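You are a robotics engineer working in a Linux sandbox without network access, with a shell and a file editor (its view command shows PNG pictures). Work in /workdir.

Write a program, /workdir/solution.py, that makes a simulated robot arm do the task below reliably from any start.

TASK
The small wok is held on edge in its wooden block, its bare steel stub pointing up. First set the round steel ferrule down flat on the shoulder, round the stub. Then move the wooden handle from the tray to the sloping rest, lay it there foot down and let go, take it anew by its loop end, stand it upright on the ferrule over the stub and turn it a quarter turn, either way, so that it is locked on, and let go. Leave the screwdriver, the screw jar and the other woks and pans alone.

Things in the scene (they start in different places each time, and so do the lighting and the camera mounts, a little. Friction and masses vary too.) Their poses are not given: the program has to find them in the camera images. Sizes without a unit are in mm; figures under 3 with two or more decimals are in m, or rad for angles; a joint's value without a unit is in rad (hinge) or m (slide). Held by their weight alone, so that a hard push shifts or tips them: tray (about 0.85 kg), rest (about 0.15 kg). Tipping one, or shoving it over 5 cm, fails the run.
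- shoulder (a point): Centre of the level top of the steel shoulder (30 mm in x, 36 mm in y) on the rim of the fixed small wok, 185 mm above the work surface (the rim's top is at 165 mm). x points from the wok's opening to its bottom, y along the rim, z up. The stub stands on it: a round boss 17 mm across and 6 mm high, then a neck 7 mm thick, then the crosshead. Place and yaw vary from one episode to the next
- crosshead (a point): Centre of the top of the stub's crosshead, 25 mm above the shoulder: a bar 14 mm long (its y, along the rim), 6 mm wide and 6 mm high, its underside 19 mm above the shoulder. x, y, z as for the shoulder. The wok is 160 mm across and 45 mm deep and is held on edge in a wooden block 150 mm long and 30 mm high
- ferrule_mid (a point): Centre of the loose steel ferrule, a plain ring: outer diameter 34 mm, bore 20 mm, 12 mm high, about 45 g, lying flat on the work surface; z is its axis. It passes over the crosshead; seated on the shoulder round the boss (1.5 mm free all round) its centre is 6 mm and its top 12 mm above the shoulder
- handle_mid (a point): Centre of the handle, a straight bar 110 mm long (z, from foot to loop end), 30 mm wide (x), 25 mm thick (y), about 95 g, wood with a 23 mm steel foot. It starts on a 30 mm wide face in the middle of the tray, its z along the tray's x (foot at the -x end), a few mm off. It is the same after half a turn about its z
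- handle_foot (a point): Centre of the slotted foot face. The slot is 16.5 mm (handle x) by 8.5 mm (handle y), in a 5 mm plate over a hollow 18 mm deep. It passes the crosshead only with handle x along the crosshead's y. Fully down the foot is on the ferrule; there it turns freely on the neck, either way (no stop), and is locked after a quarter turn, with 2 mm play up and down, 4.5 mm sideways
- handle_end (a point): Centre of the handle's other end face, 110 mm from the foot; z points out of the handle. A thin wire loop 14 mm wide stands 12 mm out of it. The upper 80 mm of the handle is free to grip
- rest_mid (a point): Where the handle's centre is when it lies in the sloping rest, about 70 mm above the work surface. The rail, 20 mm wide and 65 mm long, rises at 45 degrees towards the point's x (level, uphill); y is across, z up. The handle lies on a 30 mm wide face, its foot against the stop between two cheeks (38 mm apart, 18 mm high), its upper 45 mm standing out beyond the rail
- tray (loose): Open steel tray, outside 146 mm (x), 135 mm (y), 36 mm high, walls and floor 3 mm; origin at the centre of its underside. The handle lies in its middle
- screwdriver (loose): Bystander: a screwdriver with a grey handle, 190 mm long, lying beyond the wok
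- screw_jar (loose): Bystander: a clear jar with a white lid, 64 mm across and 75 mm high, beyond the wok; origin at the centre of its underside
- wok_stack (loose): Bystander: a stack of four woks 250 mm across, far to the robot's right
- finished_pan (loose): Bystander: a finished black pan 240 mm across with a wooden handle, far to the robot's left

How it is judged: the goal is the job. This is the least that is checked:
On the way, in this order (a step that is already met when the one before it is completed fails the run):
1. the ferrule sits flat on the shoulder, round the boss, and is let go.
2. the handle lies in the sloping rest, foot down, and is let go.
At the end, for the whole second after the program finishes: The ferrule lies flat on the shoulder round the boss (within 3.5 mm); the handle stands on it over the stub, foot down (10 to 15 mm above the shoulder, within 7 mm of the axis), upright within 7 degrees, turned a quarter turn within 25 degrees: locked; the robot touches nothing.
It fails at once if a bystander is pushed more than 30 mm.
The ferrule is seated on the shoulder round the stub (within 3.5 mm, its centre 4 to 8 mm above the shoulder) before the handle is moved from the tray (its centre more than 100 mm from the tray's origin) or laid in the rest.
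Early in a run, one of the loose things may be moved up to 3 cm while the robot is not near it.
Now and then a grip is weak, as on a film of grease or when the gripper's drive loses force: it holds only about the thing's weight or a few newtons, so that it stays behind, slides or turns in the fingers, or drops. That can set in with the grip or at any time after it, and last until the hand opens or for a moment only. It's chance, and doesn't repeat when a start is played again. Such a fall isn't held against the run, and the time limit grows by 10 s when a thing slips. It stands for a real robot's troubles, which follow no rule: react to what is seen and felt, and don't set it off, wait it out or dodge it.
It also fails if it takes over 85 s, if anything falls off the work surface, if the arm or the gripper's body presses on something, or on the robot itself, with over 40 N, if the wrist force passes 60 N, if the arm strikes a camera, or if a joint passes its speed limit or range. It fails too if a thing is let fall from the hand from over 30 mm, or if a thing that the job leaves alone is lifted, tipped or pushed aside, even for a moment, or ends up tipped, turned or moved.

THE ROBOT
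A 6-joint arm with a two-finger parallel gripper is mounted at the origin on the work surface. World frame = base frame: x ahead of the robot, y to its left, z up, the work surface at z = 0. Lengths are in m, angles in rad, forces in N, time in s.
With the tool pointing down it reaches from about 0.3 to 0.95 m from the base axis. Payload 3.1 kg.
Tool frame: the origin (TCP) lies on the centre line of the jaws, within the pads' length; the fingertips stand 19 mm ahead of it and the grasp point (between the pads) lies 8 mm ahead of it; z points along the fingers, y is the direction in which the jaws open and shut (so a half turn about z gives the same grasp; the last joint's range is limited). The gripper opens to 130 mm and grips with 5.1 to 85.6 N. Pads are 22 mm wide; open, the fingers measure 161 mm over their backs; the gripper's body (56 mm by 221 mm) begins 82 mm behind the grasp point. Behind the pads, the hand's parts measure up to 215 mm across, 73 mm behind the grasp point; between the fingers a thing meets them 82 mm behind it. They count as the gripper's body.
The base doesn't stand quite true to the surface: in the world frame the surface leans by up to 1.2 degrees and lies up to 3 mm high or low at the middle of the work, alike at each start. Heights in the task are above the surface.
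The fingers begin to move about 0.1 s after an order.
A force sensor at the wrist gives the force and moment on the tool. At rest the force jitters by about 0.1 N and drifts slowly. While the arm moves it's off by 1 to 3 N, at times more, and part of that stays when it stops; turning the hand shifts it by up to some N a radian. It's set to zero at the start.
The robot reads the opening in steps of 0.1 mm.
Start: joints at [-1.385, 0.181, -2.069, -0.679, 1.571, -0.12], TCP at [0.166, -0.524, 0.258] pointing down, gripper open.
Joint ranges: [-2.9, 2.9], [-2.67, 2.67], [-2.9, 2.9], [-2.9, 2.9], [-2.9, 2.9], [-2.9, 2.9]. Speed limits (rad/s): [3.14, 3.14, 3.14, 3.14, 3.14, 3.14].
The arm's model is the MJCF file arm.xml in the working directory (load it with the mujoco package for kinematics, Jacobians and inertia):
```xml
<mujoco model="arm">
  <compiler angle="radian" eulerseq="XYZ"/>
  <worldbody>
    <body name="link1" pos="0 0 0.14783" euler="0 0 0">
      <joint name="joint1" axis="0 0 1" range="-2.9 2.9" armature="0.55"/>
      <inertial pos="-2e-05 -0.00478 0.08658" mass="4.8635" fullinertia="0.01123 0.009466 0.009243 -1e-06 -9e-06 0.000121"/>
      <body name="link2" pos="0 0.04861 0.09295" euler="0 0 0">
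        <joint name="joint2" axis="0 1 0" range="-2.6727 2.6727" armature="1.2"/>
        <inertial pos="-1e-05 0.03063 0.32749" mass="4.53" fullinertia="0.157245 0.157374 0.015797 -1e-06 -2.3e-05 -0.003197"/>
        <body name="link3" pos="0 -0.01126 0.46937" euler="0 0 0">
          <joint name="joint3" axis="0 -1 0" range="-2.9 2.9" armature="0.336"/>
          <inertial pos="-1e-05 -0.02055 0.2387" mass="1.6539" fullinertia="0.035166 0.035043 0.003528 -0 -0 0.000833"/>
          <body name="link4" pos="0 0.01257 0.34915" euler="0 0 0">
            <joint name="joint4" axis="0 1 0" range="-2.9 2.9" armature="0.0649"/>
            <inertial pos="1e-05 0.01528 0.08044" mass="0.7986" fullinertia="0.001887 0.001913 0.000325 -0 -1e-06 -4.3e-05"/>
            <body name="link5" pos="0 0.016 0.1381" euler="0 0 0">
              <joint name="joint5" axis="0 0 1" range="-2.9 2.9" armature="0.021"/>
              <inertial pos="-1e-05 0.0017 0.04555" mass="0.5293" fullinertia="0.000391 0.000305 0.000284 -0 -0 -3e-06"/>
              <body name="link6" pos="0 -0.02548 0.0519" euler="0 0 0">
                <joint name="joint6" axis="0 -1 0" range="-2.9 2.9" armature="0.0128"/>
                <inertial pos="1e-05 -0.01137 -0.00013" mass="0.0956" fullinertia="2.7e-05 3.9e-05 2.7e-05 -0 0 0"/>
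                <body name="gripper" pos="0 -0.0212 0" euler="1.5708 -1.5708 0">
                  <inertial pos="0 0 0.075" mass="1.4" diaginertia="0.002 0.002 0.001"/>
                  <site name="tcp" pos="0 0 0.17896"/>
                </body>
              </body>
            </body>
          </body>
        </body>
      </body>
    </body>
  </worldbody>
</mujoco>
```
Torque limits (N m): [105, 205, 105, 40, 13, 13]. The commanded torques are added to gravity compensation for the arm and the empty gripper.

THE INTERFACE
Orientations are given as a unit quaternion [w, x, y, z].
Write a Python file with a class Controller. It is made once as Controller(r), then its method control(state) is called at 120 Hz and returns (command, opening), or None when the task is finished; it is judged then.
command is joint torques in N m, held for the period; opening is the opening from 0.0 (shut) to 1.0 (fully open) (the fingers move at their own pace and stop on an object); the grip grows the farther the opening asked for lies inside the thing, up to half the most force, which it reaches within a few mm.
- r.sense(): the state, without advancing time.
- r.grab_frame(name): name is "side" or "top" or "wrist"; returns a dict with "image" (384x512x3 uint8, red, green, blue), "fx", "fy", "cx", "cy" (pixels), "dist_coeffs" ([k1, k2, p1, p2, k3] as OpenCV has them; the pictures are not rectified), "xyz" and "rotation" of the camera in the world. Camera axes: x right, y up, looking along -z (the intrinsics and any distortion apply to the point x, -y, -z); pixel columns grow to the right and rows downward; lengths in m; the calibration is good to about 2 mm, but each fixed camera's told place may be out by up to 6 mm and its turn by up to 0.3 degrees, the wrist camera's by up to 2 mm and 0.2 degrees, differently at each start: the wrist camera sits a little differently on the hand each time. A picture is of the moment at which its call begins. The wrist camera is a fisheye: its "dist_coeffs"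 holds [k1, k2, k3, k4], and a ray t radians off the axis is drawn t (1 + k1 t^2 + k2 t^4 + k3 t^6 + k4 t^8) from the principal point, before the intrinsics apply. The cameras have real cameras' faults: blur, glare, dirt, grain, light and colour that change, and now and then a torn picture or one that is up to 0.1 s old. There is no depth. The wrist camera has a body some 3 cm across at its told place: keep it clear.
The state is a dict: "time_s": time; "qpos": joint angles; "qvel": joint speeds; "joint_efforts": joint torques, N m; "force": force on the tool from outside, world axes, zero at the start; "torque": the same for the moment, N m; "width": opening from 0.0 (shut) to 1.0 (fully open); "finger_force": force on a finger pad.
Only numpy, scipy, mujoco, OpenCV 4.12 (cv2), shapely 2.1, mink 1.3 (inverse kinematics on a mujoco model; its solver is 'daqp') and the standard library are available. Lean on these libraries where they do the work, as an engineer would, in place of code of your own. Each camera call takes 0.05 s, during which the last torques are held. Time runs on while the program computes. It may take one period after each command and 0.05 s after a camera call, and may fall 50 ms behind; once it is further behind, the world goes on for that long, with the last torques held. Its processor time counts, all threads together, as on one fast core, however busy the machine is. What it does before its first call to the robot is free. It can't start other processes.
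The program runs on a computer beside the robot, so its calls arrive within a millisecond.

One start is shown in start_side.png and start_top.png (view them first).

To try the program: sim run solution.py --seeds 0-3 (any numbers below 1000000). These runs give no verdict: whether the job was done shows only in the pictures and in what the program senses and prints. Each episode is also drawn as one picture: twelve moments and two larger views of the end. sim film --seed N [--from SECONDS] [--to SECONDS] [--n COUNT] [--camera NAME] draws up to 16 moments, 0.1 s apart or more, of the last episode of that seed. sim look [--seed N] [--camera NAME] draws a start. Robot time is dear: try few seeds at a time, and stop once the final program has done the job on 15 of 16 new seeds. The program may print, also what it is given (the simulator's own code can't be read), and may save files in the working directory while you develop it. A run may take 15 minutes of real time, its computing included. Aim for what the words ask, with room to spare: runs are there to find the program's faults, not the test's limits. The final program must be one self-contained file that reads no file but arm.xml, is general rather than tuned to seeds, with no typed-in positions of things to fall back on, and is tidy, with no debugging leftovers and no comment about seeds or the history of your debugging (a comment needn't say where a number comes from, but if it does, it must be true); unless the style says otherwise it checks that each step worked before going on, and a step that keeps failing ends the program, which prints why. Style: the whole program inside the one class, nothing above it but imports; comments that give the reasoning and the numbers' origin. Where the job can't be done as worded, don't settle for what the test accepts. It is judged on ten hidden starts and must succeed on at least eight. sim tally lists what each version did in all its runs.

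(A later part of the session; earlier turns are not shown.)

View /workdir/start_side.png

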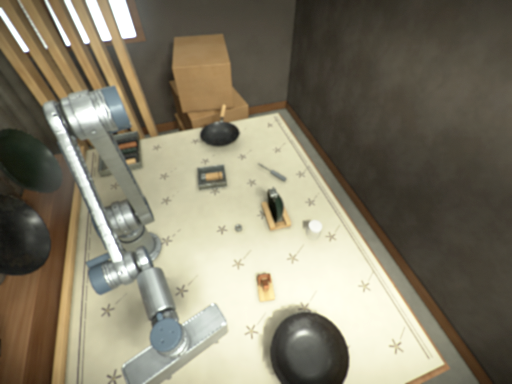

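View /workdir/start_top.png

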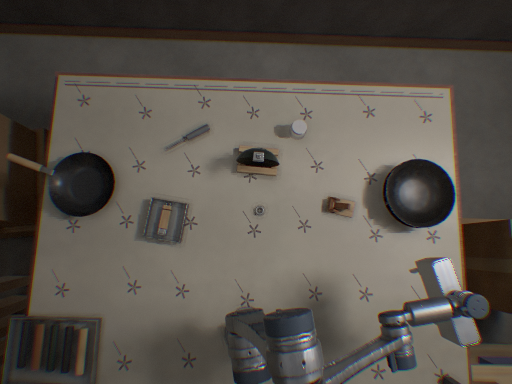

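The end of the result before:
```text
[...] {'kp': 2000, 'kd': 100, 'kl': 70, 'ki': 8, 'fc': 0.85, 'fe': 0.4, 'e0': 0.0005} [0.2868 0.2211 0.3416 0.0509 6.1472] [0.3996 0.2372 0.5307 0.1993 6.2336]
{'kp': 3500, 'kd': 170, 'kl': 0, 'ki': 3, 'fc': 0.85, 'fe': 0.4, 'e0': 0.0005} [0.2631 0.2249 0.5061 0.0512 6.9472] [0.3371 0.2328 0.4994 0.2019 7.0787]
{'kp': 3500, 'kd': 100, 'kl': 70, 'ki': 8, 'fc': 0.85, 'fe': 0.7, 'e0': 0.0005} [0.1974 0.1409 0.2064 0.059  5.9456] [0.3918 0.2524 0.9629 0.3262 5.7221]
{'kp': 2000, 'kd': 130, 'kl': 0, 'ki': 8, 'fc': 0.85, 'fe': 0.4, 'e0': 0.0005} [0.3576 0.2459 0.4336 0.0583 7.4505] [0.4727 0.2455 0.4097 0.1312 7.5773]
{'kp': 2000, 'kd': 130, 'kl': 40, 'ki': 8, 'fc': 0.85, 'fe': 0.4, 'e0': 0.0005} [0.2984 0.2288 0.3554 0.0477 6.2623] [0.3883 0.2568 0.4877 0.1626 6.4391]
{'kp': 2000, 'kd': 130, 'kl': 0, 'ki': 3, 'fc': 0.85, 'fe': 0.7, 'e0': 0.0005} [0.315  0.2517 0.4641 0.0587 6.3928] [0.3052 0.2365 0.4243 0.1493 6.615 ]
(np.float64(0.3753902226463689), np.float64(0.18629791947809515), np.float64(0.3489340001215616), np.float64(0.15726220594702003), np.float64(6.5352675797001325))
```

```bash
cd /workdir; cat > dev/crop.py <<'E'
import pickle,cv2,numpy as np,sys
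fr=pickle.load(open(sys.argv[1],'rb'))[0];I=[]
for a in sys.argv[2:]:
    t,x,y,h=a.split(',');f=[f for f in fr if f['tag']==t][0];h=int(h)
    im=cv2.getRectSubPix(f['image'],(2*h,2*h),(float(x),float(y)))[:,:,::-1]
    I.append(cv2.putText(cv2.convertScaleAbs(cv2.resize(im,(500,500),interpolation=cv2.INTER_CUBIC),alpha=1.8),t,(5,15),0,.5,(0,255,255)))
while len(I)%3: I.append(I[0]*0)
cv2.imwrite('m.png',np.vstack([np.hstack(I[i:i+3]) for i in range(0,len(I),3)]))
E
python dev/crop.py data/g2.pkl wok5,255,150,28 wok6,255,90,30 wok4,195,152,30 rest2,305,160,40 rest1,255,110,42 h10,255,220,25 h4,255,180,30 h6,255,185,36 fer0,255,152,22
```

View /workdir/m.png

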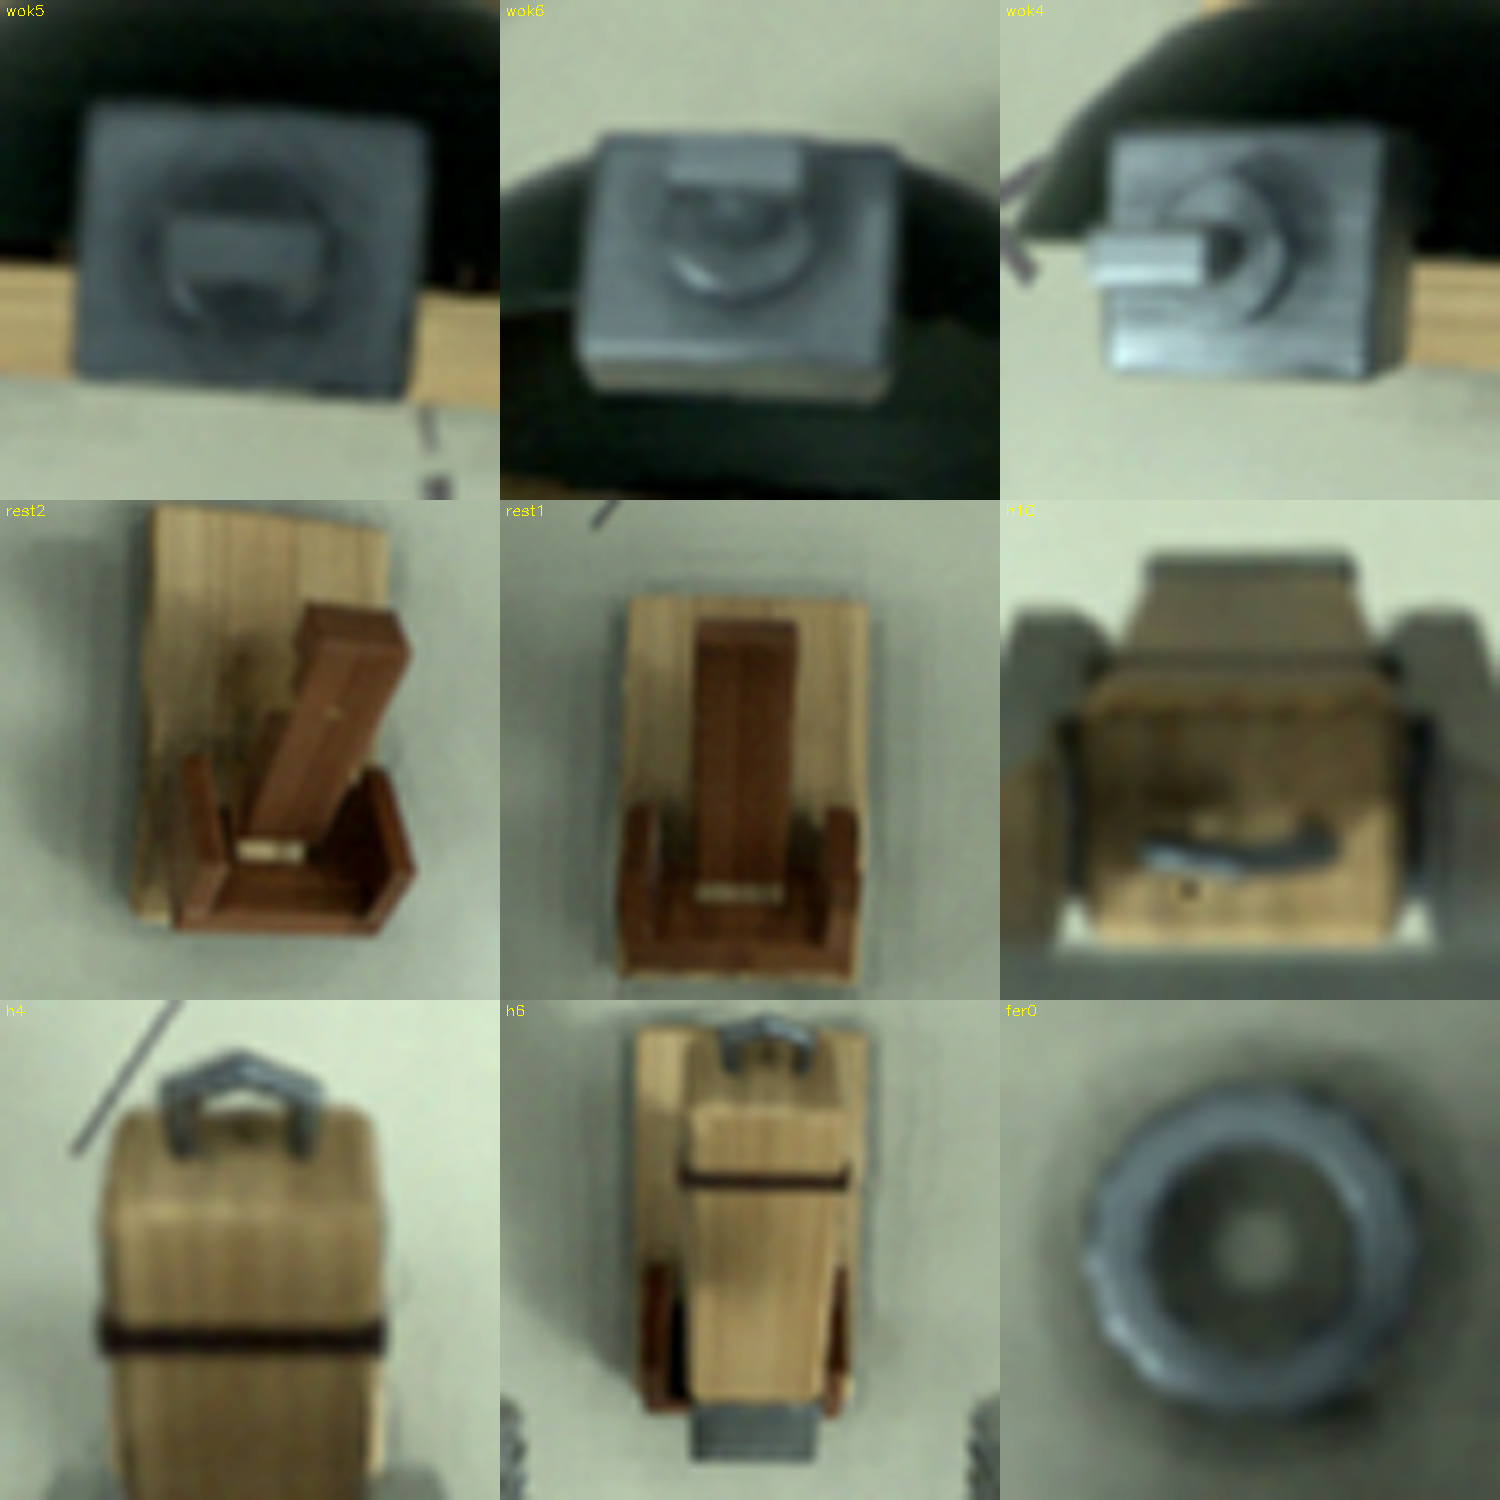

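```bash
cd /workdir; cat > dev/vis.py <<'E'
import itertools
from types import SimpleNamespace
import cv2, mujoco, numpy as np
from scipy.spatial.transform import Rotation
class V:
    TABLE, WOOD, DARK_WOOD, BLACK, STEEL = (0, 0), (-0.2, 0.8), (-1.0, 0.8), (-1.5, 0), (-0.6, -0.2)
    @staticmethod
    def turn(axis, angle):
        return Rotation.from_euler(axis, angle).as_matrix()
    @staticmethod
    def frame(pos, rot):
        pose = np.eye(4); pose[:3, :3], pose[:3, 3] = rot, pos
        return pose
    def build(self, boxes, circles=(), hull=None, step=2.5):
        spec = mujoco.MjSpec(); rows, paint = [], []
        for low, high, rot, colour, edges, radius in boxes:
            low, high = np.array(low, float), np.array(high, float)
            mid, half = (low + high) / 2, (high - low) / 2
            spec.worldbody.add_geom(type=mujoco.mjtGeom.mjGEOM_BOX, size=half / 1e3, pos=rot @ mid / 1e3, quat=Rotation.from_matrix(rot).as_quat(scalar_first=True))
            paint.append(colour)
            for i, s1, s2 in itertools.product(range(3), (-1, 1), (-1, 1)):
                j, k = (i + 1) % 3, (i + 2) % 3
                count = int((2 * half[i] - 2 * radius - 1) / step)
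                if not edges or count < 2: continue
                n1, n2 = s1 * rot[:, j], s2 * rot[:, k]
                for a in (np.arange(count) - (count - 1) / 2) * step:
                    point = rot @ mid + a * rot[:, i] + half[j] * n1 + half[k] * n2
                    rows.append(np.r_[point / 1e3, rot[:, i], n1, n2, radius / 1e3, edges == 2])
        for radius, z, up, out, edges in circles:
            for a in np.linspace(0, 2 * np.pi, int(2 * np.pi * radius / step), endpoint=False):
                c, s = np.cos(a), np.sin(a)
                rows.append([radius * c / 1e3, radius * s / 1e3, z / 1e3, -s, c, 0, 0, 0, up, out * c, out * s, 0, 0, edges == 2])
        if hull is not None:
            spec.add_mesh(name="hull", uservert=np.ravel(hull) / 1e3)
            spec.worldbody.add_geom(type=mujoco.mjtGeom.mjGEOM_MESH, meshname="hull"); paint.append(self.BLACK)
        model = spec.compile(); data = mujoco.MjData(model); mujoco.mj_forward(model, data)
        rows = np.array(rows)
        return SimpleNamespace(model=model, data=data, paint=np.float32(paint + [self.TABLE]), point=rows[:, :3], tangent=rows[:, 3:6], n1=rows[:, 6:9], n2=rows[:, 9:12], radius=rows[:, 12:13], crease=rows[:, 13] > 0)
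    @staticmethod
    def cast(shape, eye, points):
        rays = points - eye; length = np.linalg.norm(rays, axis=1)
        geom, dist = np.zeros(len(rays), np.int32), np.zeros(len(rays))
        mujoco.mj_multiRay(shape.model, shape.data, eye, (rays / length[:, None]).ravel(), None, True, -1, geom, dist, None, len(rays), 10.0)
        return geom, np.where(geom < 0, 1.0, dist - length)
    def view(self, shot, image=None):
        v = SimpleNamespace(image=np.float32(shot["image"] if image is None else image), focal=np.array([shot["fx"], shot["fy"]]), centre=np.array([shot["cx"], shot["cy"]]), k=np.array(shot["dist_coeffs"]),
            pose=self.frame(shot["xyz"], Rotation.from_quat(shot["rotation"], scalar_first=True).as_matrix() * [1, -1, -1]))
        v.image *= 1 / np.percentile(v.image[60:230:4, 130:380:4], 70)
        v.image = cv2.GaussianBlur(v.image, (0, 0), 0.6)
        gx, gy = (cv2.Sobel(v.image, -1, *d, scale=1 / 8) for d in ((1, 0), (0, 1)))
        add=lambda a: cv2.transform(a, np.ones((1,3)))
        xx, xy, yy = add(gx * gx), add(gx * gy), add(gy * gy)
        v.grain = np.sqrt(np.median((xx + yy)[60:230:2, 130:380:2]))
        v.faint = max(0.05, 3 * v.grain)
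        v.slant = np.dstack([xx - yy, 2 * xy]) / (xx + yy + v.faint ** 2)[..., None]
        return v
    @staticmethod
    def project(view, points):
        c = (points - view.pose[:3, 3]) @ view.pose[:3, :3]
        k = view.k
        if len(k) == 4:
            r = np.hypot(c[..., 0], c[..., 1]) + 1e-12
            t = np.arctan2(r, c[..., 2]); t2 = t * t
            flat = c[..., :2] * (t * (1 + t2 * (k[0] + t2 * (k[1] + t2 * (k[2] + t2 * k[3])))) / r)[..., None]
        else:
            flat = cv2.projectPoints(c.reshape(-1, 3), np.zeros(3), np.zeros(3), np.eye(3), k)[0].reshape(*c.shape[:-1], 2)
        return flat * view.focal + view.centre
    @staticmethod
    def sample(image, pixels):
        return cv2.remap(image, np.float32(pixels), None, cv2.INTER_LINEAR, borderMode=cv2.BORDER_REPLICATE)
    def outline(self, shape, pose, view):
        rot, pos = pose[:3, :3], pose[:3, 3]
        eye = (view.pose[:3, 3] - pos) @ rot
        sight = eye - shape.point; sight /= np.linalg.norm(sight, axis=1, keepdims=True)
        f1, f2 = (sight * shape.n1).sum(1), (sight * shape.n2).sum(1)
        rim = f1 * f2 < 0
        keep = rim | (shape.crease & (np.minimum(f1, f2) > 0.2))
        out = abs(f2)[:, None] * shape.n1 + abs(f1)[:, None] * shape.n2
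        out /= np.linalg.norm(out, axis=1, keepdims=True) + 1e-9
        local = shape.point + shape.radius * (out - shape.n1 - shape.n2)
        keep &= self.cast(shape, eye, shape.point + 2e-4 * (shape.n1 + shape.n2))[1] > -5e-4
        points = local[keep] @ rot.T + pos
        pixels = self.project(view, points)
        along = self.project(view, points + 1e-3 * shape.tangent[keep] @ rot.T) - pixels
        length = np.linalg.norm(along, axis=1)
        free = (pixels[:, 1] < 234) & (length > 1e-6)
        return points[free], pixels[free], (along / (length[:, None]+1e-12))[free], length[free]
    def score(self, shape, pose, view, shifts=np.zeros((1, 3))):
        points, _, along, length = self.outline(shape, pose, view)
        if len(points) < 8: return np.zeros(len(shifts))
        slant = np.c_[along[:, 1] ** 2 - along[:, 0] ** 2, -2 * along[:, 0] * along[:, 1]]
        found = self.sample(view.slant, self.project(view, points + shifts[:, None]))
        return (found * slant).sum(2) @ length / length.sum()
    def fit(self, shape, pose, views, sigma, reaches=(3, 2, 1.5, 1.5), prior=None):
        prior = pose if prior is None else prior
        sigma = np.array(sigma)
        for reach in reaches:
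            rows, gaps, weights, lengths = [], [], [], []
            offsets = np.arange(-reach - 1, reach + 1.01, 0.5)
            for view in views:
                points, pixels, along, length = self.outline(shape, pose, view)
                if len(points) < 8: continue
                normal = along[:, ::-1] * [1, -1]
                line = pixels[:, None] + offsets[:, None] * normal[:, None]
                profile = sum(self.sample(view.image, line + a * along[:, None]) for a in (-1, 0, 1)) / 3
                slope = np.linalg.norm(profile[:, 2:] - profile[:, :-2], axis=2)
                inner = slope[:, 1:-1]
                peaks = inner * (inner >= slope[:, :-2]) * (inner > slope[:, 2:])
                best = (peaks * np.exp(-0.5 * (offsets[2:-2] / reach) ** 2)).argmax(1)
                i = np.arange(len(best))
                a, b, c = (slope[i, best + j] for j in range(3))
                gaps.append(offsets[best + 2] + 0.25 * np.clip((a - c) / np.minimum(a - 2 * b + c, -1e-9), -1, 1))
                strength = peaks[i, best] ** 2
                weights.append(strength / (strength + view.faint ** 2))
                lengths.append(length)
                axes = pose[:3, :3].T
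                moves = np.concatenate([np.broadcast_to(axes[:, None], (3, *points.shape)), np.cross(axes[:, None], points - pose[:3, 3])])
                rows.append(((self.project(view, points + 1e-5 * moves) - pixels) * normal).sum(2).T / 1e-5)
            if not rows: return pose, 0.0
            jac, gap, weight, length = map(np.concatenate, (rows, gaps, weights, lengths))
            off = np.linalg.inv(pose) @ prior
            off = np.r_[off[:3, 3], Rotation.from_matrix(off[:3, :3]).as_rotvec()]
            x = np.zeros(6)
            for _ in range(5):
                w = weight * length / (1 + ((gap - jac @ x) / (0.35 * reach)) ** 2)
                x = np.linalg.solve((jac.T * w) @ jac + np.diag(sigma ** -2), (jac.T * w) @ gap + off / sigma ** 2)
            pose = pose @ self.frame(x[:3], Rotation.from_rotvec(x[3:]).as_matrix())
        return pose, float((weight * (abs(gap - jac @ x) < 0.8)) @ length / length.sum())
    def draw(self,shape,pose,view,size=380,h=None):
        pts,px,_,_=self.outline(shape,pose,view)
        if len(px)==0: return np.zeros((size,size,3),'u1')
        c=np.round((px.max(0)+px.min(0))/2);h=h or int(np.ptp(px,axis=0).max()/2+8)
        im=cv2.resize(cv2.getRectSubPix(np.uint8(np.clip(view.image*170,0,255)),(2*h+1,2*h+1),tuple(c))[:,:,::-1],(size,size),interpolation=cv2.INTER_CUBIC)
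        for p in (px-c+h+.5)*size/(2*h+1)-.5: cv2.circle(im,tuple(np.int32(p*8)),8,(0,0,255),-1,cv2.LINE_AA,3)
        return im
def sheet(I,n=4,name='m.png'):
    I=list(I)
    while len(I)%n: I.append(I[0]*0)
    cv2.imwrite(name,np.vstack([np.hstack(I[i:i+n]) for i in range(0,len(I),n)]))
E
cat > dev/geo.py <<'E'
import sys,pickle;sys.path.insert(0,'dev')
from vis import *
np.set_printoptions(precision=2,suppress=True,linewidth=200)
v=V();fr=pickle.load(open('data/g2.pkl','rb'))[0];W={f['tag']:v.view(f) for f in fr}
f1=pickle.load(open('data/g_2525.pkl','rb'))[0];W1={f['tag']:v.view(f) for f in f1 if f['cam']=='wrist'}
I3=np.eye(3);S=v.turn('y',-np.pi/4)
def rest(p):
    B=[((p['bx0'],-p['by'],p['bz0']),(p['bx1'],p['by'],p['bz1']),I3,v.WOOD,1,0),
       ((-55,-10,p['rn']),(10,10,-12.5),S,v.DARK_WOOD,1,0),
       ((p['s0'],-p['cy'],p['sn0']),(-55,p['cy'],p['sn1']),S,v.DARK_WOOD,1,0)]
    B+=[((-55,min(a,b),p['cn0']),(p['cs'],max(a,b),5.5),S,v.DARK_WOOD,2,0) for a,b in ((19,p['cy']),(-19,-p['cy']))]
    return v.build(B)
p=dict(bx0=-52,bx1=48,by=30,bz0=-70,bz1=-62,rn=-22,s0=-61,cy=24,sn0=-22,sn1=5.5,cn0=-20,cs=-32)
pose=v.frame([.4131,-.3367,.0698],v.turn('z',np.radians(-114)));views=[W['rest%d'%i] for i in range(5)]+[W1['fer'],W1['rest_hi'],W1['wok3']]
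for it in range(4):
    for k in p:
        c=p[k]+np.arange(-5,5.1,1)*(1 if it<2 else .5)
        if k=='cy': c=c[c>20]
        if k=='s0': c=c[c<-56]
        if k=='bz0': c=c[c<p['bz1']-1]
        if k=='bz1': c=c[c>p['bz0']+1]
        p[k]=float(c[np.argmax([sum(v.score(s,pose,w)[0] for w in views) for s in (rest({**p,k:a}) for a in c)])])
    pose,q=v.fit(rest(p),pose,views,[.01,.01,.01,.01,.01,.1]);print(p,q,pose[:3,3]*1e3,Rotation.from_matrix(pose[:3,:3]).as_euler('xyz',degrees=True))
I=[v.draw(rest(p),pose,w) for w in views]
def wok(h): return v.build([((-15,-18,-h),(15,18,0),I3,v.STEEL,1,.7),((-3,-7,19),(3,7,25),I3,v.STEEL,2,0)],step=1.5)
pose=v.frame([.610,.078,.183],v.turn('z',np.radians(20)));views=[W['wok%d'%i] for i in range(8)]
for h in (10,11,12,13,14,15,16):
    P,q=v.fit(wok(h),pose,views,[.01,.01,.01,.01,.01,.1]);print(h,q,P[:3,3]*1e3,Rotation.from_matrix(P[:3,:3]).as_euler('xyz',degrees=True))
P,q=v.fit(wok(14),pose,views,[.01,.01,.01,.01,.01,.1])
for w in views+[W['h10'],W['h11']]: print(v.fit(wok(14),P,[w],[.01,.01,1e-5,1e-5,1e-5,.1])[0][:3,3]*1e3)
I+=[v.draw(wok(14),P,w) for w in (views[1],views[2],views[4],views[6])]
g=np.stack(np.meshgrid(np.arange(95,-95,-.5),np.arange(95,-95,-.5),indexing='ij'),-1)/1e3
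for z in (-.155,-.1):
  I.append(np.uint8(np.clip(170*v.sample(W['wok0'].image,v.project(W['wok0'],np.dstack([g,np.full(g.shape[:2],z)])@P[:3,:3].T+P[:3,3]))[:,:,::-1],0,255)))
sheet(I)
E
python dev/geo.py
```

View /workdir/m.png

```text
{'bx0': -54.0, 'bx1': 49.0, 'by': 31.0, 'bz0': -70.0, 'bz1': -62.0, 'rn': -17.0, 's0': -63.0, 'cy': 22.0, 'sn0': -20.0, 'sn1': 10.5, 'cn0': -15.0, 'cs': -37.0} 0.5012920351145342 [ 413.99 -335.67   70.87] [   0.18   -0.3  -113.86]
Traceback (most recent call last):
  File "/workdir/dev/geo.py", line 22, in <module>
    p[k]=float(c[np.argmax([sum(v.score(s,pose,w)[0] for w in views) for s in (rest({**p,k:a}) for a in c)])])
                                                                              ^^^^^^^^^^^^^^^^^^^^^^^^^^^^
  File "/workdir/dev/geo.py", line 22, in <genexpr>
    p[k]=float(c[np.argmax([sum(v.score(s,pose,w)[0] for w in views) for s in (rest({**p,k:a}) for a in c)])])
                                                                               ~~~~^^^^^^^^^^^
  File "/workdir/dev/geo.py", line 12, in rest
    return v.build(B)
           ~~~~~~~^^^
  File "/workdir/dev/vis.py", line 36, in build
    model = spec.compile(); data = mujoco.MjData(model); mujoco.mj_forward(model, data)
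ValueError: Error: size 2 must be positive in geom
Element name '', id 1
```

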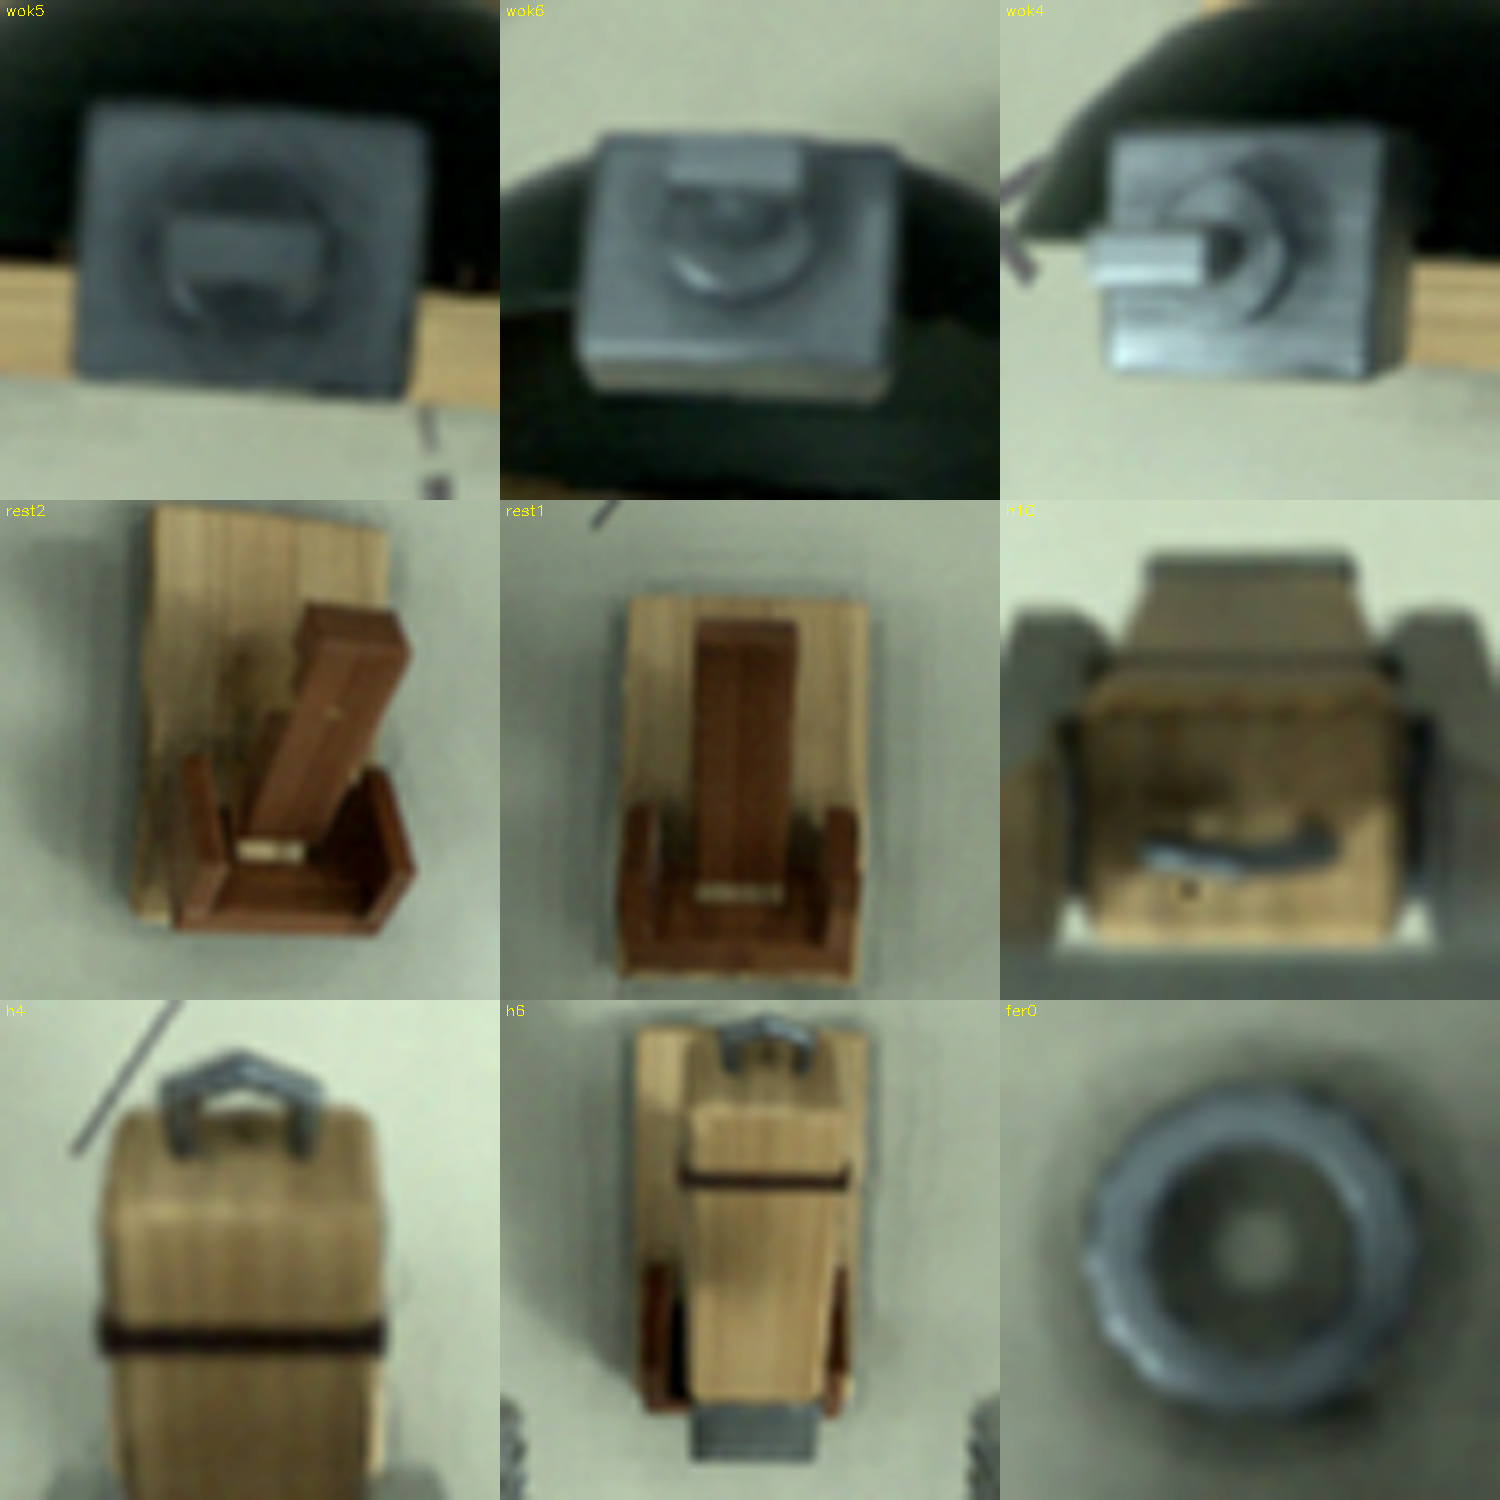

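```bash
cd /workdir; python - <<'E'
s=open('dev/vis.py').read()
s=s.replace("v.slant = np.dstack([xx - yy, 2 * xy]) / (xx + yy + v.faint ** 2)[..., None]","v.slant = np.dstack([xx - yy, 2 * xy]) / (cv2.dilate(xx + yy, np.ones((3, 3))) + v.faint ** 2)[..., None]")
open('dev/vis.py','w').write(s)
s=open('dev/geo.py').read()
s=s.replace("        if k=='cy'","        if k=='rn': c=c[c<-18]\n        if k=='cy'")
open('dev/geo.py','w').write(s)
E
python dev/geo.py
```

View /workdir/m.png

```text
{'bx0': -53.0, 'bx1': 49.0, 'by': 31.0, 'bz0': -70.0, 'bz1': -60.0, 'rn': -19.0, 's0': -64.0, 'cy': 22.0, 'sn0': -19.0, 'sn1': 10.5, 'cn0': -15.0, 'cs': -37.0} 0.514119446899435 [ 414.13 -335.25   70.44] [   0.08   -0.99 -114.03]
{'bx0': -53.0, 'bx1': 50.0, 'by': 30.0, 'bz0': -68.0, 'bz1': -60.0, 'rn': -19.0, 's0': -63.0, 'cy': 24.0, 'sn0': -20.0, 'sn1': 10.5, 'cn0': -15.0, 'cs': -40.0} 0.6252503569737207 [ 414.52 -334.63   71.74] [   0.53   -1.38 -115.38]
{'bx0': -53.0, 'bx1': 50.0, 'by': 29.5, 'bz0': -69.0, 'bz1': -59.5, 'rn': -19.5, 's0': -62.5, 'cy': 24.5, 'sn0': -20.0, 'sn1': 10.0, 'cn0': -17.5, 'cs': -39.5} 0.673306776480044 [ 414.77 -333.98   72.89] [   0.64   -1.71 -115.56]
{'bx0': -53.0, 'bx1': 50.0, 'by': 29.5, 'bz0': -70.0, 'bz1': -60.0, 'rn': -20.5, 's0': -62.5, 'cy': 24.5, 'sn0': -20.5, 'sn1': 9.5, 'cn0': -19.5, 'cs': -39.5} 0.6803218988009518 [ 415.06 -333.37   73.57] [   0.64   -2.17 -115.54]
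10 0.7677797932746121 [610.52  77.5  182.91] [-0.38  0.04 18.04]
11 0.7738858586867368 [610.52  77.5  182.88] [-0.39  0.05 18.03]
12 0.7971416325462122 [610.52  77.5  182.87] [-0.39  0.06 18.05]
13 0.8143653472814748 [610.52  77.5  182.9 ] [-0.4   0.06 18.05]
14 0.8144557994448659 [610.53  77.5  182.98] [-0.38  0.05 18.07]
15 0.8170758260394029 [610.53  77.5  183.13] [-0.39  0.02 18.06]
16 0.8205713611796324 [610.54  77.51 183.3 ] [-0.35 -0.07 18.02]
[610.5   77.35 182.98]
[610.58  77.28 182.98]
[610.49  77.53 182.97]
[610.53  77.64 182.97]
[610.08  76.99 182.98]
[610.49  77.46 182.98]
[610.47  78.13 182.97]
[610.53  77.62 182.97]
[610.35  77.36 182.98]
[610.93  77.65 182.97]
```

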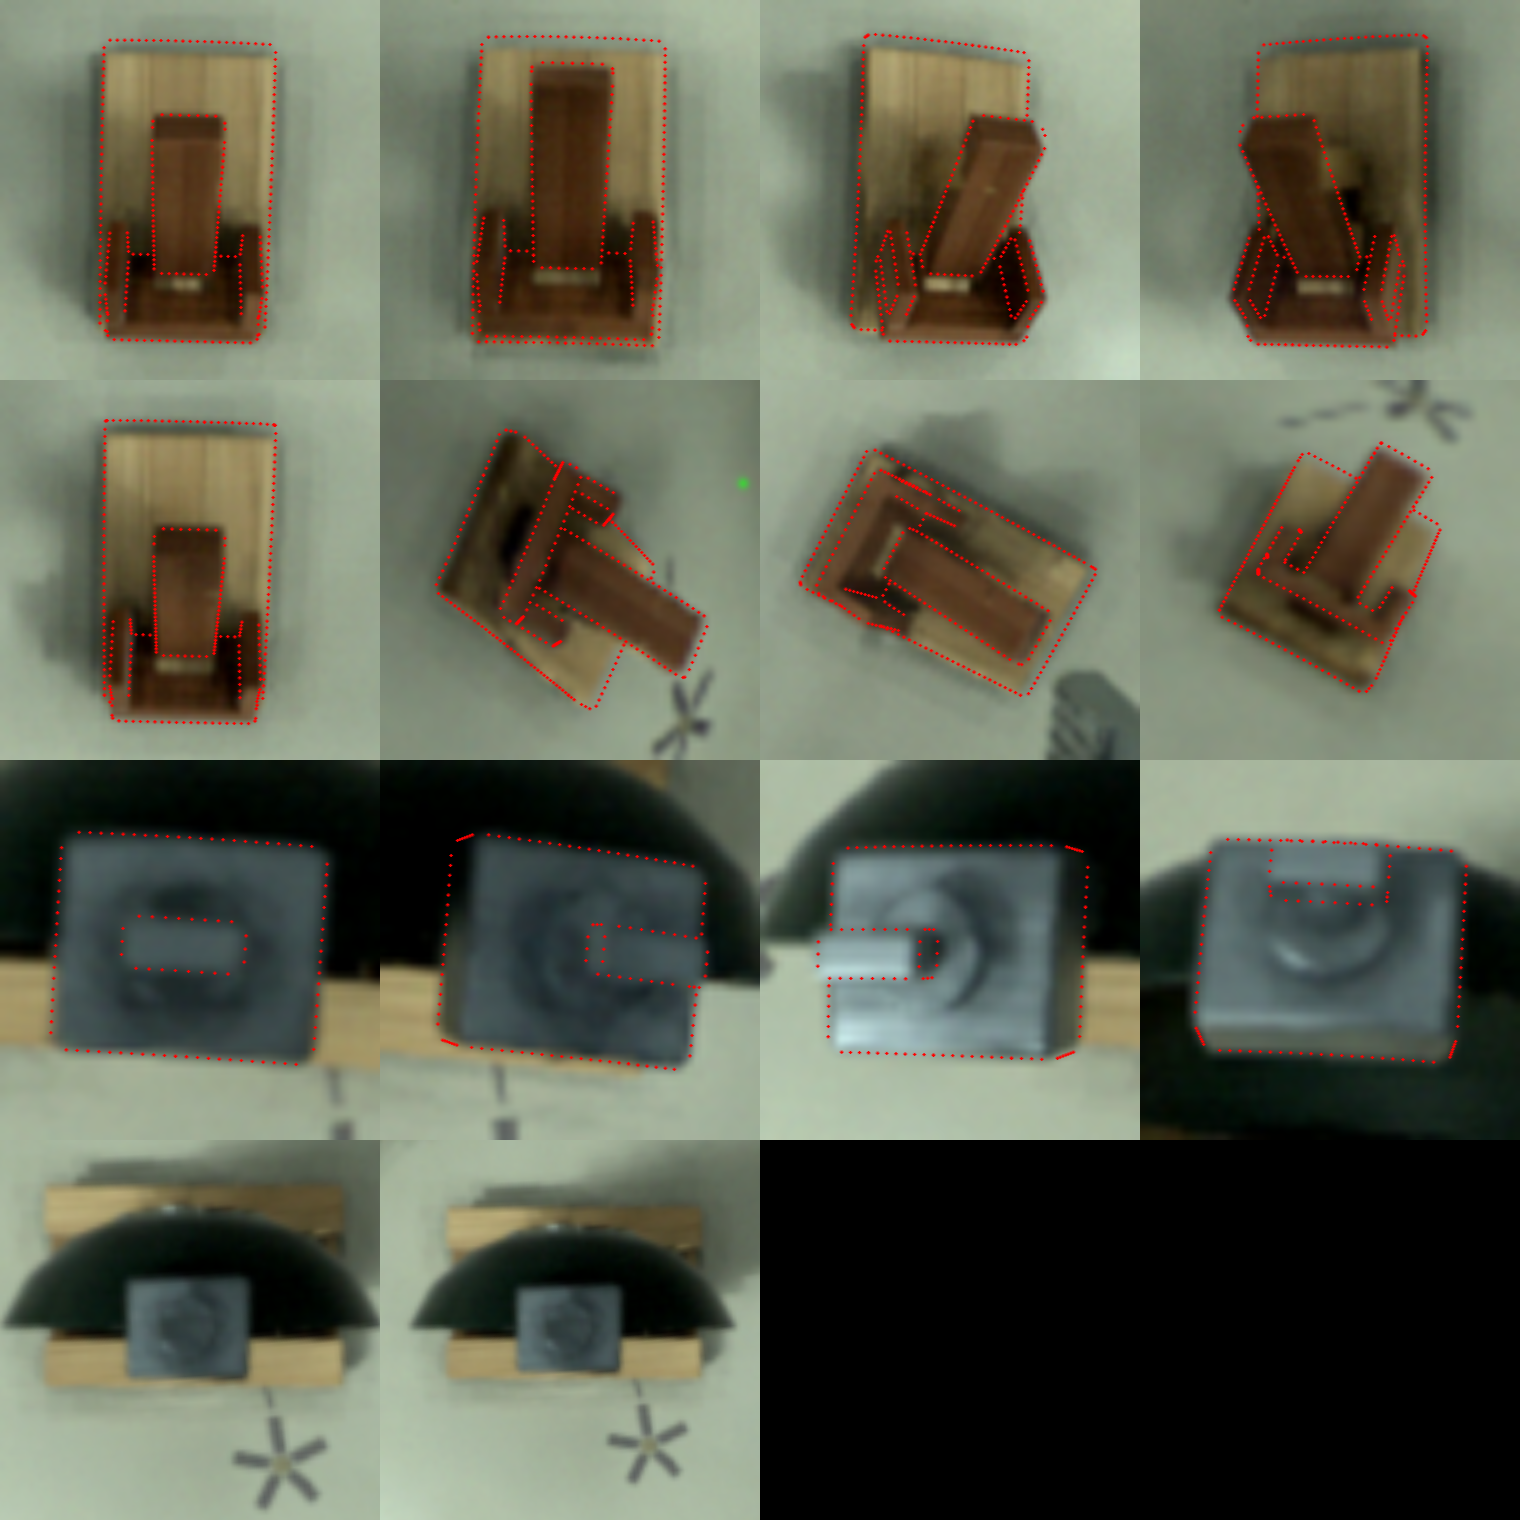

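```bash
cd /workdir; cat > dev/geo.py <<'E'
import sys,pickle,copy;sys.path.insert(0,'dev')
from vis import *
np.set_printoptions(precision=2,suppress=True,linewidth=200)
v=V();fr=pickle.load(open('data/g2.pkl','rb'))[0];W={f['tag']:v.view(f) for f in fr}
f1=pickle.load(open('data/g_2525.pkl','rb'))[0];W1={f['tag']:v.view(f) for f in f1 if f['cam']=='wrist'}
I3=np.eye(3);S=v.turn('y',-np.pi/4)
show=lambda P:(P[:3,3]*1e3,Rotation.from_matrix(P[:3,:3]).as_euler('xyz',degrees=True))
def rest(p):
    B=[((p['bx0'],-p['by'],p['bz0']),(p['bx1'],p['by'],p['bz1']),I3,v.WOOD,1,0),
       ((-55,-10,p['rn']),(10,10,-12.5),S,v.DARK_WOOD,1,0),
       ((p['s0'],-p['cy'],p['sn0']),(-55,p['cy'],p['sn1']),S,v.DARK_WOOD,1,0)]
    B+=[((-55,min(a,b),p['cn0']),(p['cs'],max(a,b),p['cn1']),S,v.DARK_WOOD,1,0) for a,b in ((19,p['cy']),(-19,-p['cy']))]
    return v.build(B)
p=dict(bx0=-54,bx1=46,by=30,bz0=-70,bz1=-60,rn=-20.5,s0=-62,cy=24,sn0=-20.5,sn1=8,cn0=-20.5,cs=-39,cn1=5.5)
pose=v.frame([.4145,-.3346,.0717],v.turn('z',np.radians(-115.5)));views=[W['rest%d'%i] for i in range(5)]+[W1['fer'],W1['rest_hi'],W1['rest_lo'],W1['wok3']]
for it in range(4):
    for k in p:
        c=p[k]+np.arange(-1.5,1.6,.5)
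        p[k]=float(c[np.argmax([sum(v.score(s,pose,w)[0] for w in views) for s in (rest({**p,k:a}) for a in c)])])
    pose[:3,:3]=v.turn('z',np.arctan2(pose[1,0],pose[0,0]))
    pose,q=v.fit(rest(p),pose,views,[.01,.01,.01,.001,.001,.1]);print(p,q,*show(pose))
I=[v.draw(rest(p),pose,w) for w in views[:4]]
# handle: x along the bar, y across 30, z across 25
def handle(p):
    return v.build([((-32,-15,-12.5),(55,15,12.5),I3,v.WOOD,1,p['r']),((-55,-15,-12.5),(-32,15,12.5),I3,v.STEEL,1,p['rf']),((p['b0'],-15-p['bo'],-12.5-p['bo']),(p['b1'],15+p['bo'],12.5+p['bo']),I3,v.BLACK,1,0)],step=2)
p=dict(r=2,rf=.5,b0=38.5,b1=41.5,bo=.3)
H=v.frame([.41,.294,.0155],v.turn('z',-.085));views=[W['h0'],W['h1'],W1['tray'],W1['tray_lo']]
H,q=v.fit(handle(p),H,views,[.01,.01,.01,.005,.005,.1]);print(q,*show(H))
I+=[v.draw(handle(p),H,w) for w in views]
m=mujoco.MjModel.from_xml_path('arm.xml');d=mujoco.MjData(m)
def tool(t):
    d.qpos[:]=[f for f in fr if f['tag']==t][0]['st']['qpos'];mujoco.mj_forward(m,d);return v.frame(d.site_xpos[0],d.site_xmat[0].reshape(3,3))
G=np.linalg.inv(tool('h2'))@H;print('pred',*show(G))
for t in ('h3','h4'):
    P,q=v.fit(handle(p),tool(t)@G,[W[t]],[.005,.003,.005,.005,.1,.005]);print(t,q,*show(np.linalg.inv(tool(t))@P));I.append(v.draw(handle(p),P,W[t]))
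P,q=v.fit(handle(p),tool('h5')@G,[W['h6'],W['h7']],[.01,.01,.01,.05,.2,.1],reaches=(8,6,4,3,2,1.5));print(q,*show(np.linalg.inv(pose)@P));I+=[v.draw(handle(p),P,W[t]) for t in ('h6','h7')]
G=np.linalg.inv(tool('h8'))@P;print('pred',*show(G))
G=v.frame([G[0,3],0,G[2,3]],np.array([[0,0,-1],[0,-1,0],[-1,0,0.]]))
for t in ('h9','h10','h11'):
    P,q=v.fit(handle(p),tool(t)@G,[W[t]],[.005,.003,.005,.005,.1,.005],reaches=(4,3,2,1.5,1.5));print(t,q,*show(np.linalg.inv(tool(t))@P),(np.linalg.inv(tool(t))@P@[-.055,0,0,1])*1e3);I.append(v.draw(handle(p),P,W[t]))
ring=v.build([((10.2,-2.6,-6),(16.8,2.6,6),v.turn('z',a),v.STEEL,0,0) for a in np.arange(20)*np.pi/10],[(17,6,1,1,2),(10,6,1,-1,2),(17,-6,-1,1,1)],step=2)
views=[W['fer0'],W['fer1'],W1['fer_lo'],W1['fer']]
P,q=v.fit(ring,v.frame([.417,-.0365,.006],I3),views,[.01,.01,.01,.005,.005,.01]);print(q,*show(P));I+=[v.draw(ring,P,w) for w in views]
for w in views: print(*show(v.fit(ring,P,[w],[.01,.01,.01,.005,.005,.01])[0]))
sheet(I,5)
E
python dev/geo.py
```

View /workdir/m.png

```text
{'bx0': -52.5, 'bx1': 46.5, 'by': 29.5, 'bz0': -68.5, 'bz1': -58.5, 'rn': -19.5, 's0': -63.5, 'cy': 24.5, 'sn0': -21.5, 'sn1': 8.0, 'cn0': -19.0, 'cs': -38.0, 'cn1': 7.0} 0.6981023148306138 [ 414.98 -334.5    72.71] [   0.02   -0.01 -115.53]
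{'bx0': -51.5, 'bx1': 46.5, 'by': 29.0, 'bz0': -70.0, 'bz1': -57.0, 'rn': -20.0, 's0': -63.5, 'cy': 24.5, 'sn0': -22.5, 'sn1': 8.0, 'cn0': -20.5, 'cs': -38.0, 'cn1': 7.5} 0.7011854318305324 [ 415.04 -334.37   72.58] [   0.02   -0.01 -115.55]
{'bx0': -51.0, 'bx1': 46.5, 'by': 29.0, 'bz0': -71.5, 'bz1': -56.5, 'rn': -20.0, 's0': -63.5, 'cy': 24.5, 'sn0': -22.5, 'sn1': 7.5, 'cn0': -20.5, 'cs': -38.0, 'cn1': 7.5} 0.7126149877326338 [ 415.13 -334.21   72.75] [   0.02   -0.01 -115.57]
{'bx0': -51.0, 'bx1': 46.5, 'by': 29.0, 'bz0': -71.5, 'bz1': -56.5, 'rn': -20.5, 's0': -63.5, 'cy': 24.5, 'sn0': -23.0, 'sn1': 7.5, 'cn0': -20.5, 'cs': -38.0, 'cn1': 7.5} 0.7115770591785309 [ 415.15 -334.16   72.76] [   0.02   -0.01 -115.58]
0.7887350743559103 [408.31 296.73   8.08] [ 0.14 -0.25 -5.35]
pred [ 3.06 -2.32 18.57] [-179.71   25.25    0.48]
h3 0.6928661880969416 [ 4.19 -0.59 18.1 ] [-179.72   27.1     0.43]
h4 0.7611005926880903 [ 4.24 -0.56 19.31] [-179.74   27.96    0.37]
0.5693464011707331 [ 0.58 -2.88 16.45] [  2.59 -40.64  -0.81]
pred [-15.03   2.37  21.67] [-155.54   85.29   23.52]
h9 0.593330433641558 [-13.84   0.36  20.58] [ -0.    88.57 180.  ] [ -12.47    0.36   75.56 1000.  ]
h10 0.5088586739416388 [-14.34  -0.49  19.65] [   2.63   87.9  -177.37] [ -12.33   -0.4    74.61 1000.  ]
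h11 0.524666862599139 [-14.79  -0.23  21.24] [   1.13   87.48 -178.87] [ -12.37   -0.18   76.19 1000.  ]
0.5118049137386135 [415.25 -38.19   3.2 ] [-0.   -0.02  0.  ]
[415.61 -37.05  -7.55] [-0.   -0.02 -0.  ]
[412.25 -39.64  -4.11] [ 0.   -0.02 -0.  ]
[413.53 -38.99  -1.07] [ 0.   -0.04 -0.  ]
[414.14 -38.49   0.33] [ 0.   -0.02  0.  ]
```

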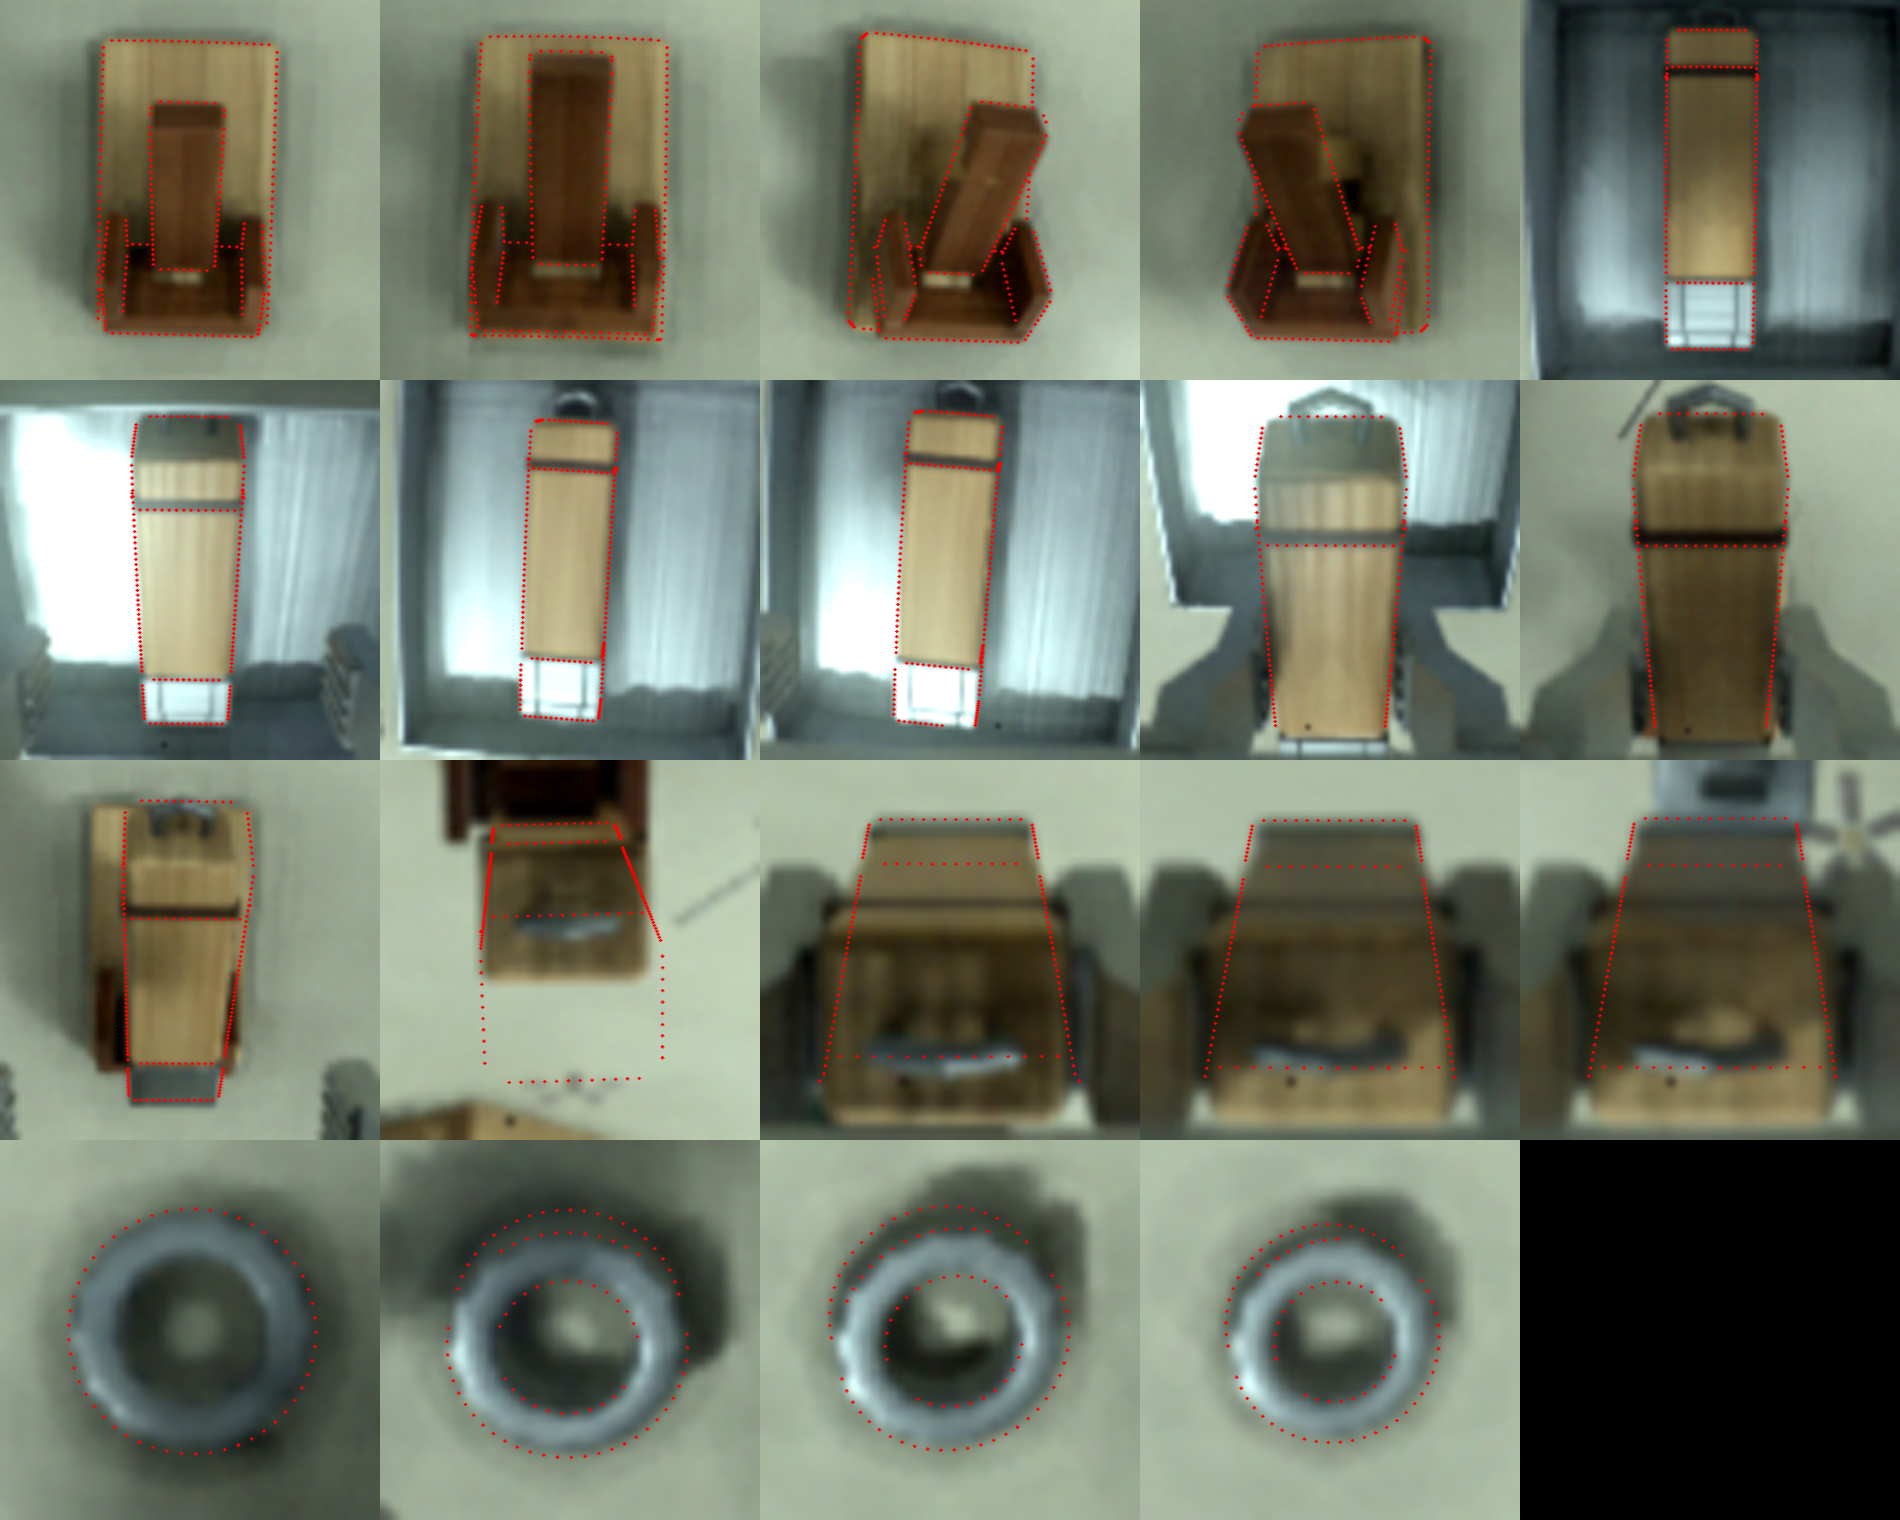

